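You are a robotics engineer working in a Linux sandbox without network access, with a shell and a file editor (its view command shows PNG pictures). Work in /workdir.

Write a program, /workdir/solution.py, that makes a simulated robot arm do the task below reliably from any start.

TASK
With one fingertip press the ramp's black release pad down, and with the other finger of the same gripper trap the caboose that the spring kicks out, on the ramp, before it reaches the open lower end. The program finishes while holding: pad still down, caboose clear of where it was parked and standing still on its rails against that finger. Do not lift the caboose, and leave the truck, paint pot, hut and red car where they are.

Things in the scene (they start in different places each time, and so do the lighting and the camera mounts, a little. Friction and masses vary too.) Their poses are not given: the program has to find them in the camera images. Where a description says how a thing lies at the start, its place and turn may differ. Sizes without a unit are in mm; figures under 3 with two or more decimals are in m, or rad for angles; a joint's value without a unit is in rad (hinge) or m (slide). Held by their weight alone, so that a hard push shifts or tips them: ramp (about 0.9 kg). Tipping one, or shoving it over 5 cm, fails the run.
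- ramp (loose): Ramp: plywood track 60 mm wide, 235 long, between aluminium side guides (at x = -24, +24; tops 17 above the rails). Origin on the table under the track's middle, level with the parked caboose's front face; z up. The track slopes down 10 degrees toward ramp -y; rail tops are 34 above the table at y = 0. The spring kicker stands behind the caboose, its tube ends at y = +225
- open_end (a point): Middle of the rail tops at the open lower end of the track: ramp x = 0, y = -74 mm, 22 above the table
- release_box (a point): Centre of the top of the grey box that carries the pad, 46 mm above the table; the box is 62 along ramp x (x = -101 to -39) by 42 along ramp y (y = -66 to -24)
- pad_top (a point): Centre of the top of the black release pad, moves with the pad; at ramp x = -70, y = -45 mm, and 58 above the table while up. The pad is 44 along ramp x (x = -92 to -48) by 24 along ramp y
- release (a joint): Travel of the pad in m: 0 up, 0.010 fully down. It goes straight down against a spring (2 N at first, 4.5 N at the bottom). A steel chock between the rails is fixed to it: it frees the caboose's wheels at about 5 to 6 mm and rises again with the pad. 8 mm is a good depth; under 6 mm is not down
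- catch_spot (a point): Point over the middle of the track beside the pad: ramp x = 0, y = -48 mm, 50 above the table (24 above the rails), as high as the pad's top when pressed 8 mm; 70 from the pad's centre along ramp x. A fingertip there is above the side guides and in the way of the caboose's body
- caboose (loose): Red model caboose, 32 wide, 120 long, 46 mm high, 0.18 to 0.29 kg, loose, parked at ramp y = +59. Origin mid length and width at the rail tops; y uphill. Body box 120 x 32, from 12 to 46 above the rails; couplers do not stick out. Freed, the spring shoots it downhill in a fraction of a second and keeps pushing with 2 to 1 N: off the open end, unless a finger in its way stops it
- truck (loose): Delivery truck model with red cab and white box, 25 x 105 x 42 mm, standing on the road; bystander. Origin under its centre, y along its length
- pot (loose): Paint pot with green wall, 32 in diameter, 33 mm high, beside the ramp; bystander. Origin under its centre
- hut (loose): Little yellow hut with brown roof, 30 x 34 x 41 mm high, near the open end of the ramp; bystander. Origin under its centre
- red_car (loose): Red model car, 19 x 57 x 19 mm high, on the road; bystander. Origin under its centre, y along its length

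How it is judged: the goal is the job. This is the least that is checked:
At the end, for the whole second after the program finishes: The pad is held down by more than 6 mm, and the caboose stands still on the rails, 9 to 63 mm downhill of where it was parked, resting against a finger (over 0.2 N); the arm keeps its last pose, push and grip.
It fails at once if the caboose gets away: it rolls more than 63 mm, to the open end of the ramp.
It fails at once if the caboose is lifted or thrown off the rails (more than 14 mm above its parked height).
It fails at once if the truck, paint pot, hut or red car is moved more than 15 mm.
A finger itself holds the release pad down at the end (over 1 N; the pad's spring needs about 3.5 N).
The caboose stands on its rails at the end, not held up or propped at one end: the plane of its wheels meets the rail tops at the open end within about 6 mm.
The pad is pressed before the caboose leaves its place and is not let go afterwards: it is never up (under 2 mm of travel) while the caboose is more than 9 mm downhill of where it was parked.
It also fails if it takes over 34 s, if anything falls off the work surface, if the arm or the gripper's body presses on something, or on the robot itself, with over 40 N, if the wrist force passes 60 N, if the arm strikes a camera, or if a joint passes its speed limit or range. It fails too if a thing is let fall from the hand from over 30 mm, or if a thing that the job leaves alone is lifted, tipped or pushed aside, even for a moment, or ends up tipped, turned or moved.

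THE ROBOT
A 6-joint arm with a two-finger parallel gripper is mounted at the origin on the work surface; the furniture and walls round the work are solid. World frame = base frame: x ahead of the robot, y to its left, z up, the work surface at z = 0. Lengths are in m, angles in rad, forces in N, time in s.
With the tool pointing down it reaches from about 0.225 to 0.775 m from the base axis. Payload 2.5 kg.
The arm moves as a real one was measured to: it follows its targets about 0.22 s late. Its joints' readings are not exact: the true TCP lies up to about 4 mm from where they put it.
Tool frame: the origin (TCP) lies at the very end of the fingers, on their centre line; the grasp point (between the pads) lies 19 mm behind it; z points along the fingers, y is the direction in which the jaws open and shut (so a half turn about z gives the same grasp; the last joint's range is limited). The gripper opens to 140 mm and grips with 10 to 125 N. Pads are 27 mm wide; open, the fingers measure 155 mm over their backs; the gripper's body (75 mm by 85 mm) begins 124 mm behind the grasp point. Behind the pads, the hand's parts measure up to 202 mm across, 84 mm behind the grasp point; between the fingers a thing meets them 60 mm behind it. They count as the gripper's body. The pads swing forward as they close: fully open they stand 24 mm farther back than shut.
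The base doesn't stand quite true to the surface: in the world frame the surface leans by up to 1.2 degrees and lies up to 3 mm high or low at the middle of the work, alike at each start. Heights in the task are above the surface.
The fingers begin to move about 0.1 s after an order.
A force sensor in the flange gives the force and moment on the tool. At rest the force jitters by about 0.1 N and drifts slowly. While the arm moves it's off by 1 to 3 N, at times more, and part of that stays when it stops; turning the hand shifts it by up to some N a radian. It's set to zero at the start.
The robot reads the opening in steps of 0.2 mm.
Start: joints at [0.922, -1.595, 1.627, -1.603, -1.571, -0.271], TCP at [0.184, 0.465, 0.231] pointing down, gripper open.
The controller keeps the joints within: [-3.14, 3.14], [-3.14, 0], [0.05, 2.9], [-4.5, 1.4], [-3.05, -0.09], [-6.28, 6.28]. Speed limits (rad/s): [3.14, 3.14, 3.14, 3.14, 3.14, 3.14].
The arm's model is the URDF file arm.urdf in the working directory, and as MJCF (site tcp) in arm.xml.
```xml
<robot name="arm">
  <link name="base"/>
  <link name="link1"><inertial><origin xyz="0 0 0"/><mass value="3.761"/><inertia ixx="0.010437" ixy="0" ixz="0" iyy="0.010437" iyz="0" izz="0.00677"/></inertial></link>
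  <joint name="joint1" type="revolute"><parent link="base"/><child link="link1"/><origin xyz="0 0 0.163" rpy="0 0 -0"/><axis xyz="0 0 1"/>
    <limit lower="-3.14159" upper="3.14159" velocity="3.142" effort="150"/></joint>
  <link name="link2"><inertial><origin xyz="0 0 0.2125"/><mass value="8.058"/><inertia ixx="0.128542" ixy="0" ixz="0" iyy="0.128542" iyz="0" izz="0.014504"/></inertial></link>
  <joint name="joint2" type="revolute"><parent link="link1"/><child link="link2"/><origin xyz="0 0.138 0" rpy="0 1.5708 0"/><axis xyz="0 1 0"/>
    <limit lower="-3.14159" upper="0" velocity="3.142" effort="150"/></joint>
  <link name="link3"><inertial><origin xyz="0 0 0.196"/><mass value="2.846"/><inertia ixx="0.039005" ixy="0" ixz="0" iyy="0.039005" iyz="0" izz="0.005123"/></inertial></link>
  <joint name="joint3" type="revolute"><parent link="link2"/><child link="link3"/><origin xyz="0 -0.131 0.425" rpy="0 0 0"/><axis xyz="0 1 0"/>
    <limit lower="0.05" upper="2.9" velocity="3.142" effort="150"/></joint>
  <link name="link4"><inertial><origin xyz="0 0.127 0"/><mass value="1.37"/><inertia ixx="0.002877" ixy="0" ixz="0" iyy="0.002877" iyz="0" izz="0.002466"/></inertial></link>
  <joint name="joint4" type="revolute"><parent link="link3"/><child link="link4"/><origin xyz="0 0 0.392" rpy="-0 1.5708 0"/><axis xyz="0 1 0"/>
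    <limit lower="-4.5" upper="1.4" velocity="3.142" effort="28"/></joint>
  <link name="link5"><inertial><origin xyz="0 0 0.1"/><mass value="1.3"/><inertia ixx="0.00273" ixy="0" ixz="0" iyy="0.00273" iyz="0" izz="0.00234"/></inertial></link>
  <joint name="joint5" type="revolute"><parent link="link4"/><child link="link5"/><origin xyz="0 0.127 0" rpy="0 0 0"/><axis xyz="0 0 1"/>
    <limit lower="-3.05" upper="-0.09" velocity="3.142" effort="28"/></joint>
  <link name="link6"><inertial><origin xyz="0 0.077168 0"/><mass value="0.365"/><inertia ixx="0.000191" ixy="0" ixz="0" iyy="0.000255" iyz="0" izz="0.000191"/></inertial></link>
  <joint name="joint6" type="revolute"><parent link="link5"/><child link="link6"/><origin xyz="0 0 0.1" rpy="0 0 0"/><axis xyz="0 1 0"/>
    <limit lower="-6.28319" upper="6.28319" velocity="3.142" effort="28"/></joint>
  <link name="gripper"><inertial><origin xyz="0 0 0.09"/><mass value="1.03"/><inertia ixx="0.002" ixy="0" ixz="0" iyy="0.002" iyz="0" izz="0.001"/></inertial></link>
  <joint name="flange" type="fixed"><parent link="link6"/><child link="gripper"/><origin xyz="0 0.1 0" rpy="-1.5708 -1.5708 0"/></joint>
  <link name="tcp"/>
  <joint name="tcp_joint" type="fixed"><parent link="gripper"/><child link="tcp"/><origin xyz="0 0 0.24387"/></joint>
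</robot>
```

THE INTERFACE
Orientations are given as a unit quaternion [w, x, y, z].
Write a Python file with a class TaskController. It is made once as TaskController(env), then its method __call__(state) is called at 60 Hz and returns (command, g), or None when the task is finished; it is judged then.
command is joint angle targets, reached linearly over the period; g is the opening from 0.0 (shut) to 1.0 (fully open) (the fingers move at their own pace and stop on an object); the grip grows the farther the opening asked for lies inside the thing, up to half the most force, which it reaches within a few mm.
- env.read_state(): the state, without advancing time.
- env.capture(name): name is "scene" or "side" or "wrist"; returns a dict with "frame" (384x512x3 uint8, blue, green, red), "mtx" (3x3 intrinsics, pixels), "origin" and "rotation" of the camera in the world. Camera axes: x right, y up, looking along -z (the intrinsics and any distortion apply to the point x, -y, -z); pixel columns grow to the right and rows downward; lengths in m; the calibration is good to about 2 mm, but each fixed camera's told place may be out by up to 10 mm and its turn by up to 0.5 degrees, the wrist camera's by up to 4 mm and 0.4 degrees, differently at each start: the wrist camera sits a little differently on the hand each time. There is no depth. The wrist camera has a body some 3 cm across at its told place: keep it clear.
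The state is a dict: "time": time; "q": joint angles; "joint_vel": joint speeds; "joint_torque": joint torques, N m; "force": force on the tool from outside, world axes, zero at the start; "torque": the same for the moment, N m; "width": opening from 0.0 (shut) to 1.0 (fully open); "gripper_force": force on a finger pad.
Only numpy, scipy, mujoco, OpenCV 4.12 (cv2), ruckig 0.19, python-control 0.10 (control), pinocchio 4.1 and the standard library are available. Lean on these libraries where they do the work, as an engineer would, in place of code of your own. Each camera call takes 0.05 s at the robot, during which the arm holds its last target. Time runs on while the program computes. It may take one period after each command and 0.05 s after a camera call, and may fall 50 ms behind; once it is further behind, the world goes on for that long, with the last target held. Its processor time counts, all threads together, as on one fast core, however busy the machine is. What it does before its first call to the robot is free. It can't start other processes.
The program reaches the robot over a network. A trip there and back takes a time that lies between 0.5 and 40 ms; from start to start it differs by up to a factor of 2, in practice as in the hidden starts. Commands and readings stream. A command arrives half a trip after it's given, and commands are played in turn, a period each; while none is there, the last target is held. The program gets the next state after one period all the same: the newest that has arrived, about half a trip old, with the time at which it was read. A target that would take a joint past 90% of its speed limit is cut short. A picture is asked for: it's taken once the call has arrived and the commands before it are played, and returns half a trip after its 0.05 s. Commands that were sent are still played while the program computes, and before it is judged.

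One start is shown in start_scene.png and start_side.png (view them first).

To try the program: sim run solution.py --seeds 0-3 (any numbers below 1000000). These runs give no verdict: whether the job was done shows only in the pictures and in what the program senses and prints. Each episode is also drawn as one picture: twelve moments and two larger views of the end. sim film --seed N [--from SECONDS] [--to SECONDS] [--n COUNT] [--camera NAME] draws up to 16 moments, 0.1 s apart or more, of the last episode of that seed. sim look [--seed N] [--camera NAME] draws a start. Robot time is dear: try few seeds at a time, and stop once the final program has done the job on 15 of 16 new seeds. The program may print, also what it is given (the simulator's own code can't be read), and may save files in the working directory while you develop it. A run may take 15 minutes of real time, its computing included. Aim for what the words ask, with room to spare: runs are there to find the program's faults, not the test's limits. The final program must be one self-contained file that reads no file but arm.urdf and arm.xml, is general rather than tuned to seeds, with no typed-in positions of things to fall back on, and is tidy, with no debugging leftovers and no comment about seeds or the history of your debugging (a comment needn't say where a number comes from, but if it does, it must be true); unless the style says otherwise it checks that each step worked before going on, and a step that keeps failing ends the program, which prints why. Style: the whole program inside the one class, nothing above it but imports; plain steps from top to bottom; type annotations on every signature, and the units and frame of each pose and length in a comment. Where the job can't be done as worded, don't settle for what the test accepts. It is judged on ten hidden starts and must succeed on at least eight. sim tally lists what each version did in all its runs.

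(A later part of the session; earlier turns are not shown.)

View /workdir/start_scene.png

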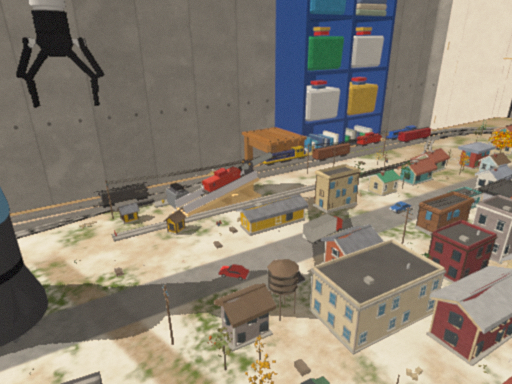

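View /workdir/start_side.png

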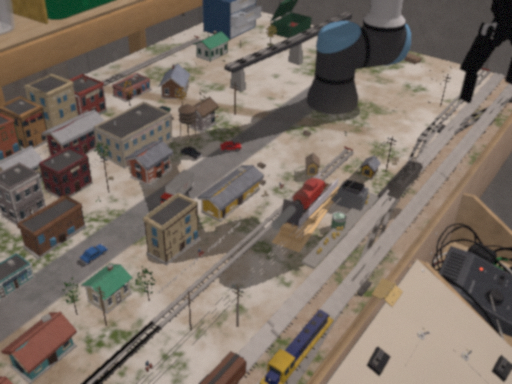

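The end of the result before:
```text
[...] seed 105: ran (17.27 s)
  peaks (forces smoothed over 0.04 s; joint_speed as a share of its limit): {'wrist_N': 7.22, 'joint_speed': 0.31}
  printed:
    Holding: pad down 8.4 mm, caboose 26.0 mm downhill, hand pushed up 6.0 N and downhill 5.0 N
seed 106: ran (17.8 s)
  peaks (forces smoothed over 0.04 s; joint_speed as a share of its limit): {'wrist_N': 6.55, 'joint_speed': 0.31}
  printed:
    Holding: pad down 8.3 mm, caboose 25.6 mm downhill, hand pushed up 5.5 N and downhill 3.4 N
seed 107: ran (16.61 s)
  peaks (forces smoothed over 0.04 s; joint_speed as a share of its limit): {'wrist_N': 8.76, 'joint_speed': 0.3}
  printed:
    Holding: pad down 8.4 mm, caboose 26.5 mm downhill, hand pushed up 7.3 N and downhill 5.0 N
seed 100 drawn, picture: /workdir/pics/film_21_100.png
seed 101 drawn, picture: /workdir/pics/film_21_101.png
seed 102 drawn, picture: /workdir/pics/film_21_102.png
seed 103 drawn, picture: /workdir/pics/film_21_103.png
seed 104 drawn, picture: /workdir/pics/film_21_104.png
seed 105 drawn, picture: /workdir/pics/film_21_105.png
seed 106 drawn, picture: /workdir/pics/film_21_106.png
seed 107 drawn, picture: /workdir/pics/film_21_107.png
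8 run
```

```bash
cd /workdir; sed -n 1,200p solution.py; awk 'length>120' solution.py
```

```text
import itertools
from typing import Any, Generator, Optional

import cv2
import mujoco
import numpy as np
import ruckig
from scipy.optimize import least_squares
from scipy.spatial.transform import Rotation


class TaskController:
    """Press the ramp's release pad with one finger and trap the caboose with the other.

    Lengths are in m, angles in rad, forces in N, times in s.
    A "ramp pose" is [x, y, z, yaw] of the ramp frame in the world frame.
    A "wrench" is force (N) then moment (N m) on the tool, in the ramp frame's axes.
    A "view" is a camera capture. Steps that take time are generators: one yield per period.
    """

    class StepFailed(Exception):
        """A step could not be done; the message says why."""

    PERIOD = 1 / 60  # s
    SETTLE = 0.5  # s for the arm to catch up with its target

    # The ramp: m, ramp frame.
    SLOPE = np.radians(10)  # rad, uphill toward +y
    PARKED = np.array([0.0, 0.059, 0.0444])  # origin of the parked caboose
    PAD_TOP = np.array([-0.070, -0.045, 0.058])  # centre of the pad's top while up
    PAD_HALF = np.array([0.022, 0.012, 0.0])  # half size of the pad's top
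    # Corners of the caboose's red cabin, as measured in wrist pictures: m, caboose frame.
    CABIN = np.array(list(itertools.product((-0.016, 0.016), (-0.051, 0.051), (0.015, 0.038))))

    # The hand: fingertips 70 mm apart, one over the pad and one over the middle of the track.
    OPENING = (0.070 - 0.0075) / 0.140  # share of full opening; a finger is 7.5 mm thick
    TIP_SETBACK = 0.0035  # m that the fingertips stand behind the TCP at this opening
    # TCP positions: m, ramp frame.
    LOOKOUTS = np.array([[-0.020, 0.010, 0.230], [-0.020, 0.020, 0.150]])
    TOUCH = np.array([-0.035, -0.045, 0.058 - TIP_SETBACK])  # fingertip just on the raised pad

    # The press.
    HOVER = 0.015  # m above TOUCH, where the slow descent starts
    SEARCH_DEPTH = 0.016  # m below TOUCH, where it is given up
    PRESS_SPEED = 0.003  # m/s
    HOLD_DEPTH = 0.0085  # m below the felt touch
    TOUCH_FORCE = 0.7  # N, least upward step that counts as meeting the pad
    STRIKE_MOMENT = 0.4  # N m about ramp x, least jump that counts as the caboose's strike
    BLOCKED_FORCE = 12.0  # N upward, well above what the pad's spring gives

    def __init__(self, env: Any) -> None:
        self.env = env
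        self.model = mujoco.MjModel.from_xml_path("arm.xml")
        self.data = mujoco.MjData(self.model)
        self.state = env.read_state()
        self.target = np.array(self.state["q"])  # rad, joint targets
        self.opening = 1.0
        self.steps = self.run()

    def __call__(self, state: dict) -> Optional[tuple[np.ndarray, float]]:
        self.state = state
        try:
            next(self.steps)
        except StopIteration:
            return None
        except self.StepFailed as reason:
            print(f"Stopped: {reason}")
            return None
        return self.target, self.opening

    # ---------------------------------------------------------------- the job

    def run(self) -> Generator[None, None, None]:
        ramp = yield from self.find_ramp()  # ramp pose, world frame
        ramp = yield from self.measure_ramp(ramp)
        yield from self.hover_over_pad(ramp)
        unloaded = yield from self.mean_wrench(ramp)
        touch_height = yield from self.release_caboose(ramp, unloaded)  # m, ramp frame
        yield from self.press_home(ramp, touch_height)
        yield from self.check_hold(ramp, unloaded, touch_height)

    def find_ramp(self) -> Generator[None, None, np.ndarray]:
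        """Rough ramp pose (world frame) from the caboose's look in the two fixed cameras."""
        for _ in range(3):
            mismatch, ramp = self.match_caboose([self.env.capture("scene"), self.env.capture("side")])
            if mismatch < 1.0:
                return ramp
            yield from self.wait(0.2)
        raise self.StepFailed("the fixed cameras show nothing like the caboose within reach")

    def measure_ramp(self, ramp: np.ndarray) -> Generator[None, None, np.ndarray]:
        """Refine the ramp pose (world frame) from wrist pictures taken at two heights."""
        for _ in range(2):
            views = []
            for lookout in self.LOOKOUTS:
                yield from self.move_to(ramp, lookout)
                views.append(self.env.capture("wrist"))
                ramp, misfit = self.fit_ramp(views, ramp)
            if misfit < 2.5 and abs(ramp[2]) < 0.015 and self.pad_is_seen(views[-1], ramp):
                return ramp
        raise self.StepFailed("the wrist camera does not show the caboose and the pad as expected")

    def hover_over_pad(self, ramp: np.ndarray) -> Generator[None, None, None]:
        """Set the fingers 70 mm apart and bring them just above the pad and the track."""
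        self.opening = self.OPENING
        yield from self.move_to(ramp, self.TOUCH + [0, 0, 0.060])
        if abs(self.state["width"] - self.OPENING) > 0.015:
            raise self.StepFailed("the fingers did not reach their spacing")
        yield from self.move_to(ramp, self.TOUCH + [0, 0, self.HOVER], speed=0.3)

    def release_caboose(self, ramp: np.ndarray, unloaded: np.ndarray) -> Generator[None, None, float]:
        """Sink slowly until the freed caboose strikes the catching finger.

        `unloaded` is the wrench read before contact.
        Returns the TCP height (m, ramp frame) at which the other finger first met the pad.
        """
        heights, wrenches = [], []  # heights of the TCP: m, ramp frame
        start = self.TOUCH[2] + self.HOVER
        for height in np.arange(start, self.TOUCH[2] - self.SEARCH_DEPTH, -self.PRESS_SPEED * self.PERIOD):
            self.target = self.solve_joints(ramp, np.append(self.TOUCH[:2], height))
            yield
            heights.append(self.tcp_height(ramp))
            wrenches.append(self.wrench(ramp) - unloaded)
            recent = np.array(wrenches[-20:])
            if np.median(recent[-7:, 2]) > self.BLOCKED_FORCE:
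                raise self.StepFailed("a finger met something rigid before the caboose was felt")
            if np.median(recent[:, 3]) - recent[-1, 3] > self.STRIKE_MOMENT:
                touch_height = self.find_touch(np.array(heights), np.array(wrenches)[:, 2])
                if touch_height is not None:
                    return touch_height
        raise self.StepFailed("the caboose did not strike the finger")

    def press_home(self, ramp: np.ndarray, touch_height: float) -> Generator[None, None, None]:
        """Press on to the holding depth below `touch_height` (m, ramp frame)."""
        yield from self.move_to(ramp, np.append(self.TOUCH[:2], touch_height - self.HOLD_DEPTH), speed=0.02)

    def check_hold(self, ramp: np.ndarray, unloaded: np.ndarray, touch_height: float) -> Generator[None, None, None]:
        """Confirm that the pad is down and that the caboose stands still against the finger."""
        for _ in range(3):
            travel_before = self.caboose_travel(ramp)  # m downhill of parked
            load = (yield from self.mean_wrench(ramp)) - unloaded
            travel = self.caboose_travel(ramp)
            depth = touch_height - self.tcp_height(ramp)  # m of pad travel
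            summary = (
                f"pad down {depth * 1000:.1f} mm, caboose {travel * 1000:.1f} mm downhill, "
                f"hand pushed up {load[2]:.1f} N and downhill {-load[1]:.1f} N"
            )
            pad_held = depth > 0.007 and load[2] > 2.0
            trapped = 0.015 < travel < 0.055 and abs(travel - travel_before) < 0.0007 and -load[1] > 0.5
            if pad_held and trapped:
                print(f"Holding: {summary}")
                return
        raise self.StepFailed(f"the hold could not be confirmed: {summary}")

    # ---------------------------------------------------------------- feeling

    def find_touch(self, heights: np.ndarray, lift: np.ndarray) -> Optional[float]:
        """TCP height (m, ramp frame) where the pad spring's preload stepped up the upward force (N).

        The chock lets go 5 to 6 mm down, so the step is sought about that far above the last height.
        """
        span = 6  # samples averaged on each side of the step
        above = heights - heights[-1]
        candidates = [i for i in range(span, len(heights) - span) if 0.004 < above[i] < 0.0075]
        rises = [lift[i : i + span].mean() - lift[i - span : i].mean() for i in candidates]
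        if not rises or max(rises) < self.TOUCH_FORCE:
            return None
        return float(heights[candidates[np.argmax(rises)]])

    def mean_wrench(self, ramp: np.ndarray) -> Generator[None, None, np.ndarray]:
        """Wrench averaged over half a second at rest."""
        readings = []
        for _ in self.wait(0.5):
            yield
            readings.append(self.wrench(ramp))
        return np.mean(readings, axis=0)

    def wrench(self, ramp: np.ndarray) -> np.ndarray:
        """Latest wrench reading."""
        return Rotation.from_euler("z", -ramp[3]).apply([self.state["force"], self.state["torque"]]).ravel()

    def tcp_height(self, ramp: np.ndarray) -> float:
        """Latest height of the TCP (m, ramp frame)."""
        return float(self.tcp_pose(self.state["q"])[0][2] - ramp[2])

    # ---------------------------------------------------------------- seeing

    def match_caboose(self, views: list[dict]) -> tuple[float, np.ndarray]:
        """Among pairs of red blobs, one per view, find the one most like the caboose on its ramp.

        Returns the mismatch in shape (0 is perfect) and the ramp pose (world frame).
        """
        best = (np.inf, np.zeros(4))
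        cabin_centre = self.cabin(0.0).mean(axis=0)  # m, ramp frame
        for blobs in itertools.product(*(self.red_outlines(view) for view in views)):
            centres, spreads = zip(*(self.blob_shape(blob) for blob in blobs))
            point, miss = self.triangulate(views, centres)  # m, world frame
            if miss > 0.03 or abs(point[2] - cabin_centre[2]) > 0.03 or np.hypot(*point[:2]) > 0.85:
                continue
            for yaw in np.radians(np.arange(-180, 180, 5)):
```

```bash
cd /workdir; sim run solution.py --seeds 108-115 | grep -v drawn; sim tally; python - <<'E'
import cv2,glob,numpy as np
fs=sorted(glob.glob('pics/film_*_1[01][0-9].png'),key=lambda f:f[-7:]); print(len(fs))
w=[cv2.imread(f)[675:,:600][0:400,50:550] for f in fs]
cv2.imwrite('dev/v.png',np.vstack([np.hstack(w[i:i+4]) for i in range(0,16,4)]))
w=[cv2.resize(cv2.imread(f)[675:,600:][150:350,220:470],None,fx=2,fy=2,interpolation=cv2.INTER_CUBIC) for f in fs]
cv2.imwrite('dev/w.png',np.vstack([np.hstack(w[i:i+4]) for i in range(0,16,4)]))
E
```

View /workdir/dev/v.png

View /workdir/dev/w.png

```text
seed 108: ran (15.74 s)
  peaks (forces smoothed over 0.04 s; joint_speed as a share of its limit): {'wrist_N': 8.11, 'joint_speed': 0.3}
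  printed:
    Holding: pad down 8.3 mm, caboose 29.5 mm downhill, hand pushed up 6.0 N and downhill 5.4 N
seed 109: ran (16.62 s)
  peaks (forces smoothed over 0.04 s; joint_speed as a share of its limit): {'wrist_N': 7.02, 'joint_speed': 0.3}
  printed:
    Holding: pad down 8.3 mm, caboose 25.8 mm downhill, hand pushed up 6.3 N and downhill 3.8 N
seed 110: ran (18.37 s)
  peaks (forces smoothed over 0.04 s; joint_speed as a share of its limit): {'wrist_N': 7.87, 'joint_speed': 0.31}
  printed:
    Holding: pad down 8.3 mm, caboose 28.1 mm downhill, hand pushed up 6.0 N and downhill 4.9 N
seed 111: ran (16.47 s)
  peaks (forces smoothed over 0.04 s; joint_speed as a share of its limit): {'wrist_N': 8.79, 'joint_speed': 0.31}
  printed:
    Holding: pad down 8.4 mm, caboose 27.8 mm downhill, hand pushed up 6.5 N and downhill 4.8 N
seed 112: ran (17.31 s)
  peaks (forces smoothed over 0.04 s; joint_speed as a share of its limit): {'wrist_N': 7.26, 'joint_speed': 0.31}
  printed:
    Holding: pad down 8.3 mm, caboose 25.7 mm downhill, hand pushed up 6.4 N and downhill 2.7 N
seed 113: ran (16.77 s)
  peaks (forces smoothed over 0.04 s; joint_speed as a share of its limit): {'wrist_N': 6.85, 'joint_speed': 0.31}
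  printed:
    Holding: pad down 8.3 mm, caboose 23.3 mm downhill, hand pushed up 5.9 N and downhill 3.2 N
seed 114: ran (16.37 s)
  peaks (forces smoothed over 0.04 s; joint_speed as a share of its limit): {'wrist_N': 7.15, 'joint_speed': 0.3}
  printed:
    Holding: pad down 8.3 mm, caboose 27.2 mm downhill, hand pushed up 5.7 N and downhill 3.3 N
seed 115: ran (15.64 s)
  peaks (forces smoothed over 0.04 s; joint_speed as a share of its limit): {'wrist_N': 6.86, 'joint_speed': 0.3}
  printed:
    Holding: pad down 8.4 mm, caboose 24.6 mm downhill, hand pushed up 5.9 N and downhill 3.7 N
8 run
version 1, dev/probe0.py: 1 runs, on seeds 0; peak wrist force 0 N, highest fall 0 mm, largest shift of a thing to be left alone 0 mm
version 2, dev/probe1.py: 6 runs, on seeds 0-5; peak wrist force 1 N, highest fall 0 mm, largest shift of a thing to be left alone 0 mm
version 3, dev/probe2.py: 2 runs, on seeds 1-2; peak wrist force 16 N, highest fall 0 mm, largest shift of a thing to be left alone 0 mm
version 4, dev/probe3.py: 4 runs, on seeds 6-9; peak wrist force 8 N, highest fall 0 mm, largest shift of a thing to be left alone 0 mm
version 5, solution.py as it stands: 16 runs, on seeds 100-115; peak wrist force 9 N, highest fall 0 mm, largest shift of a thing to be left alone 0 mm
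16
```

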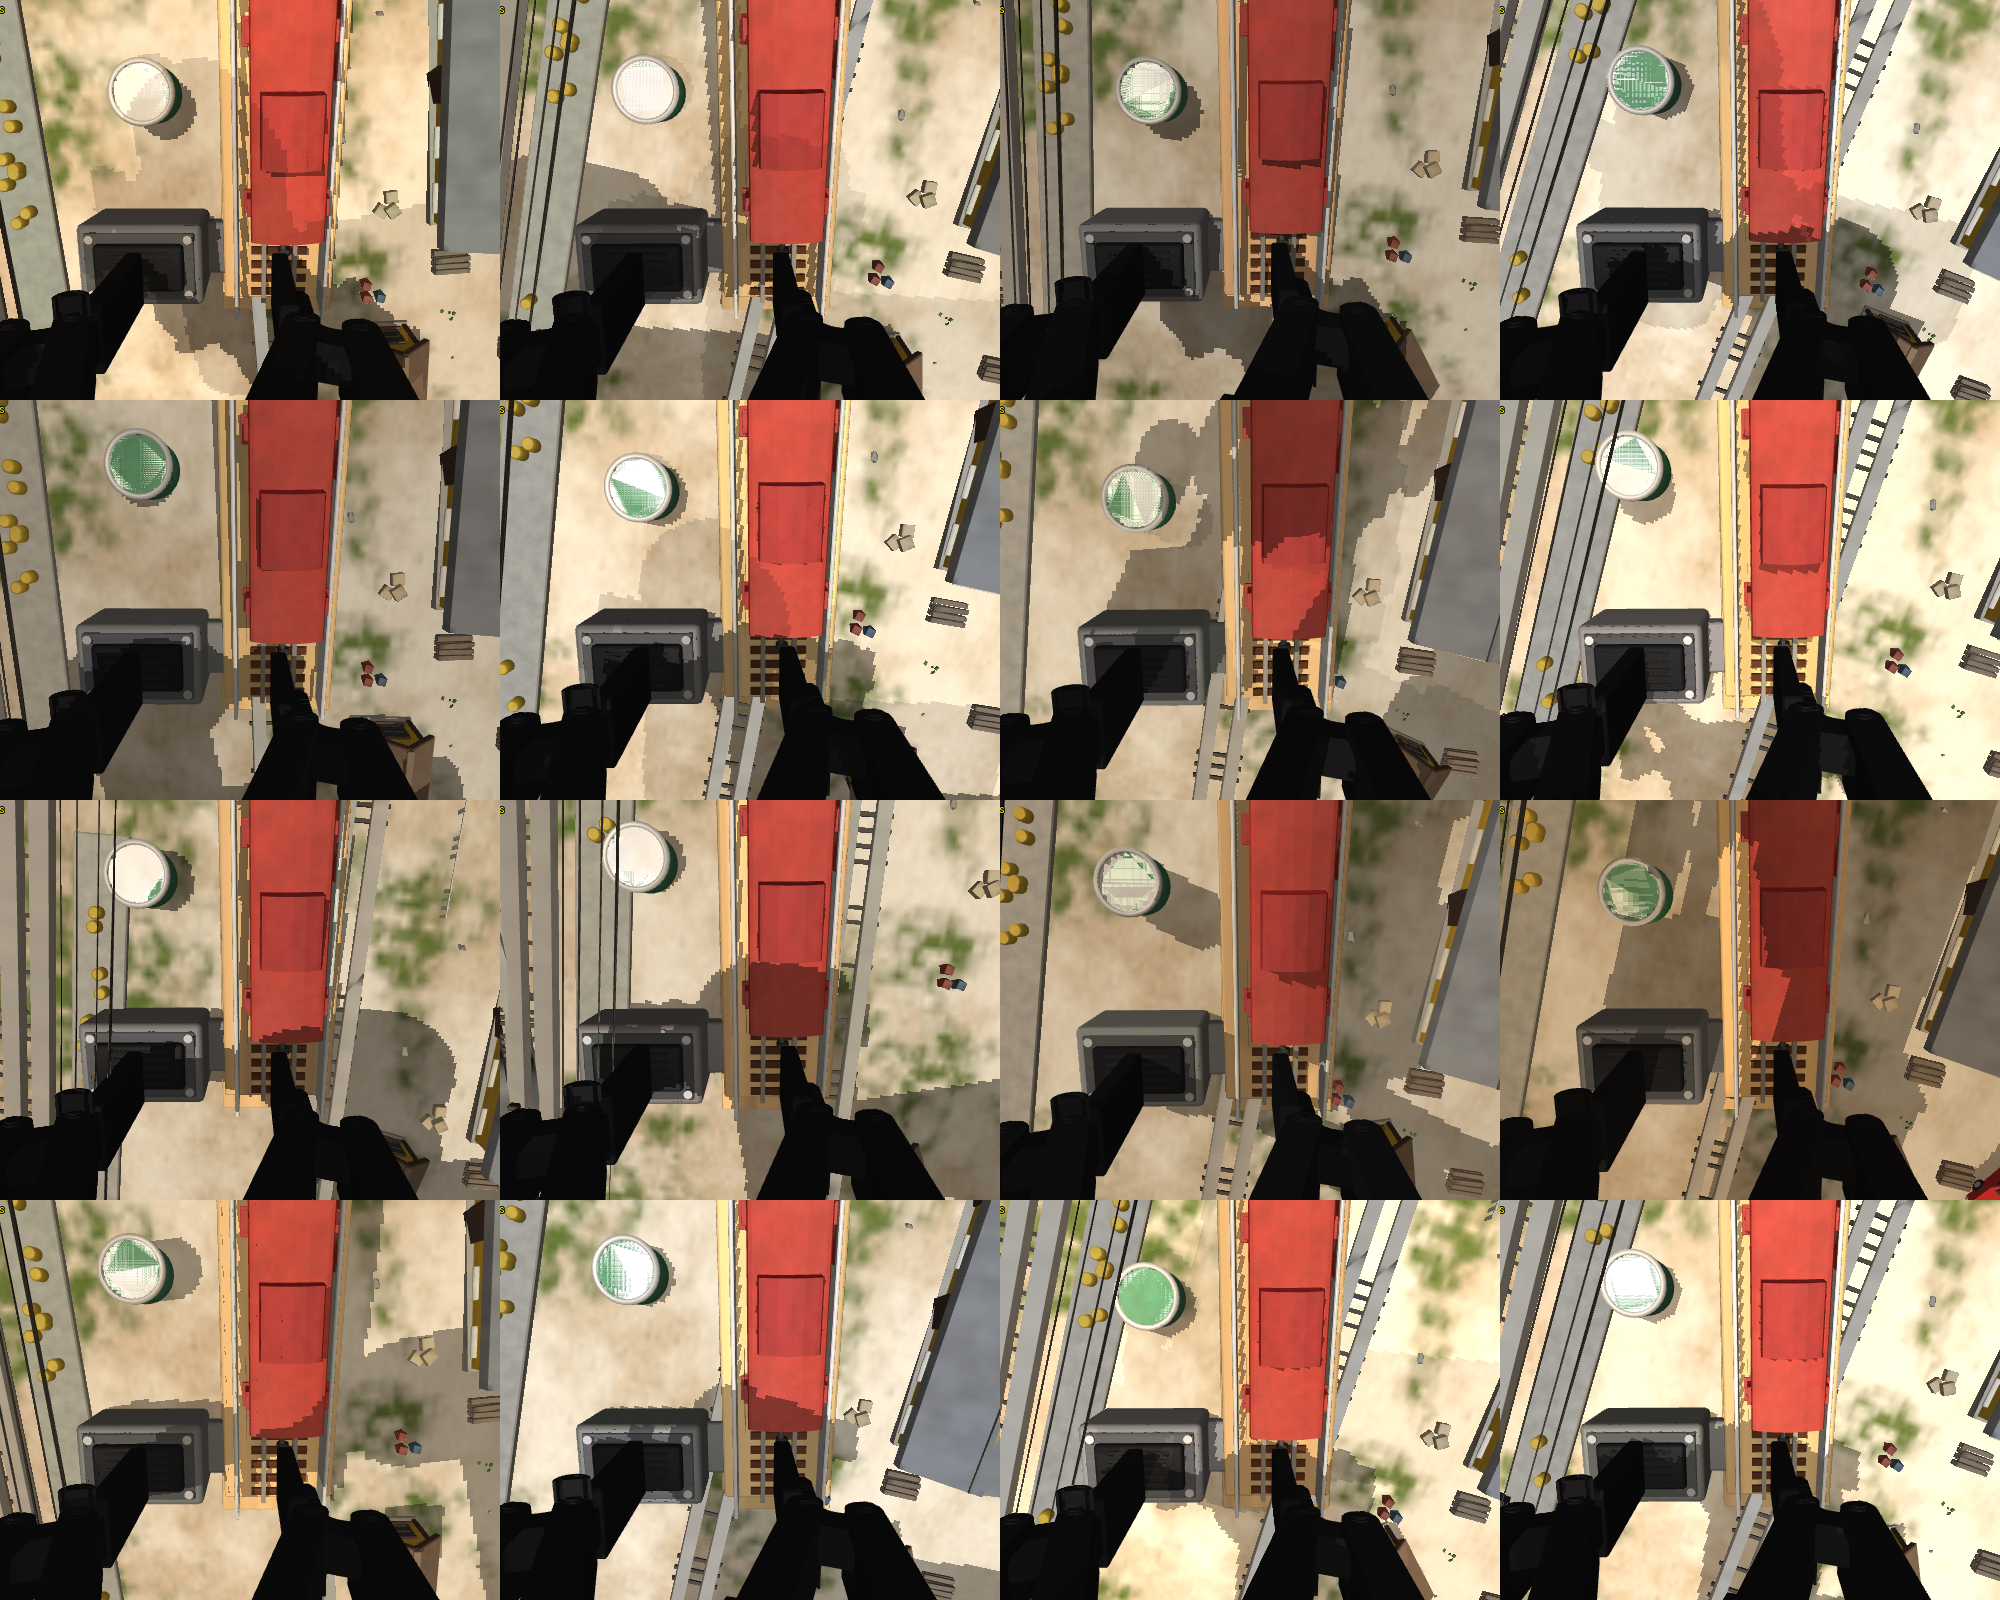

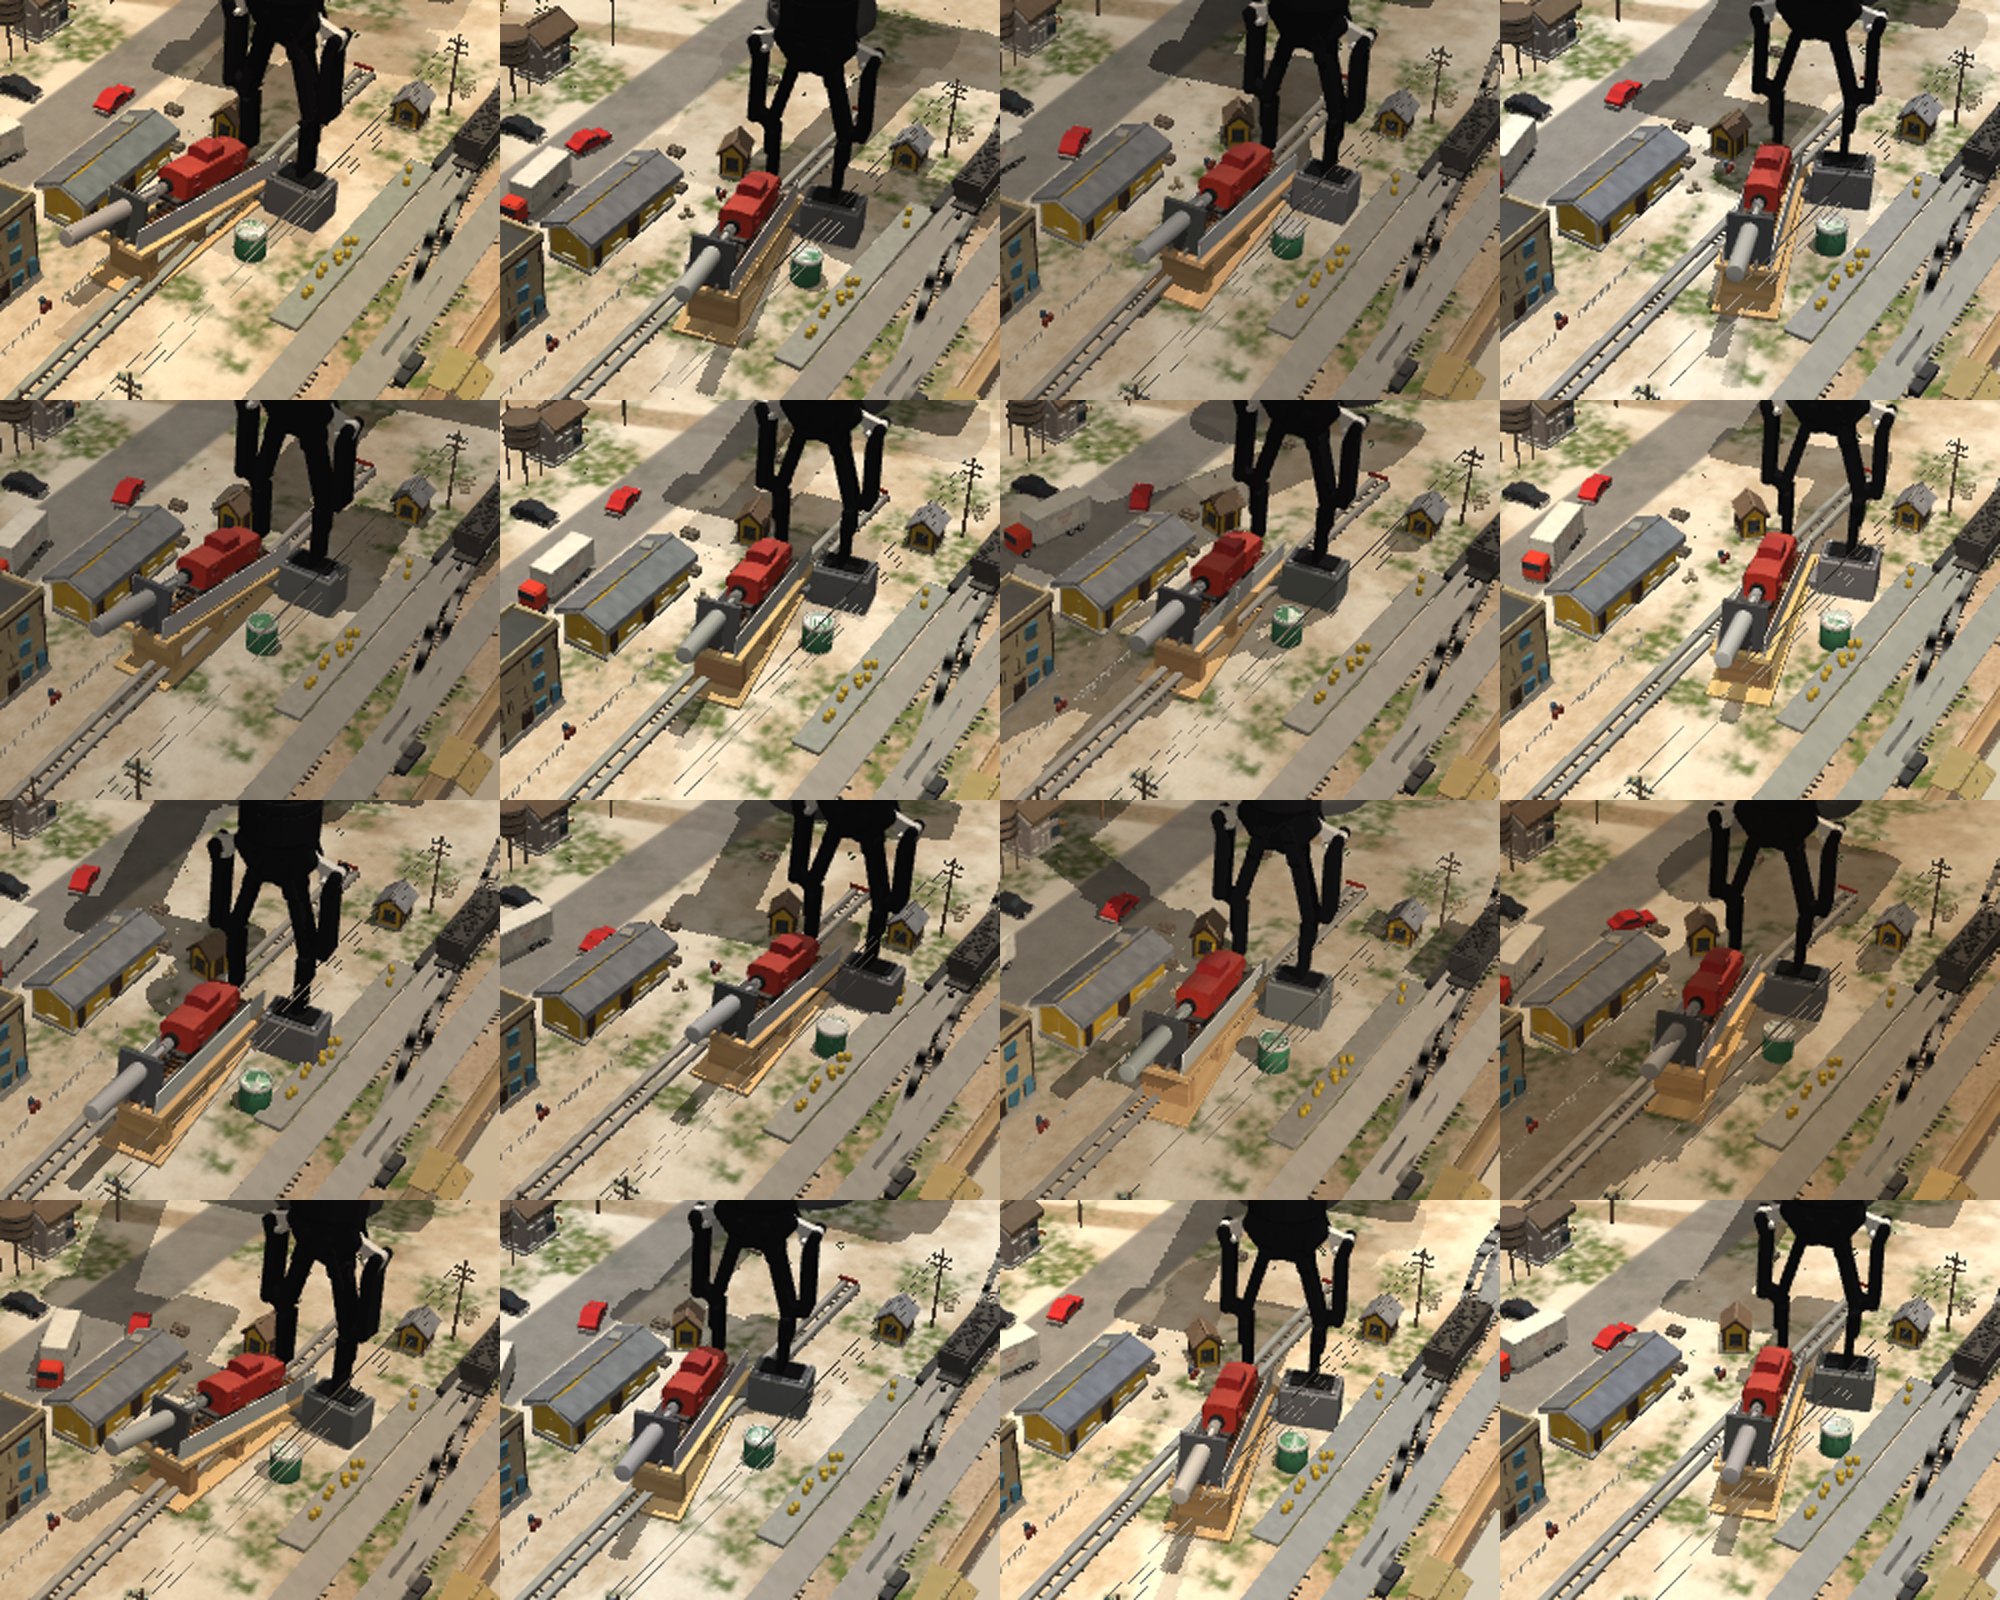

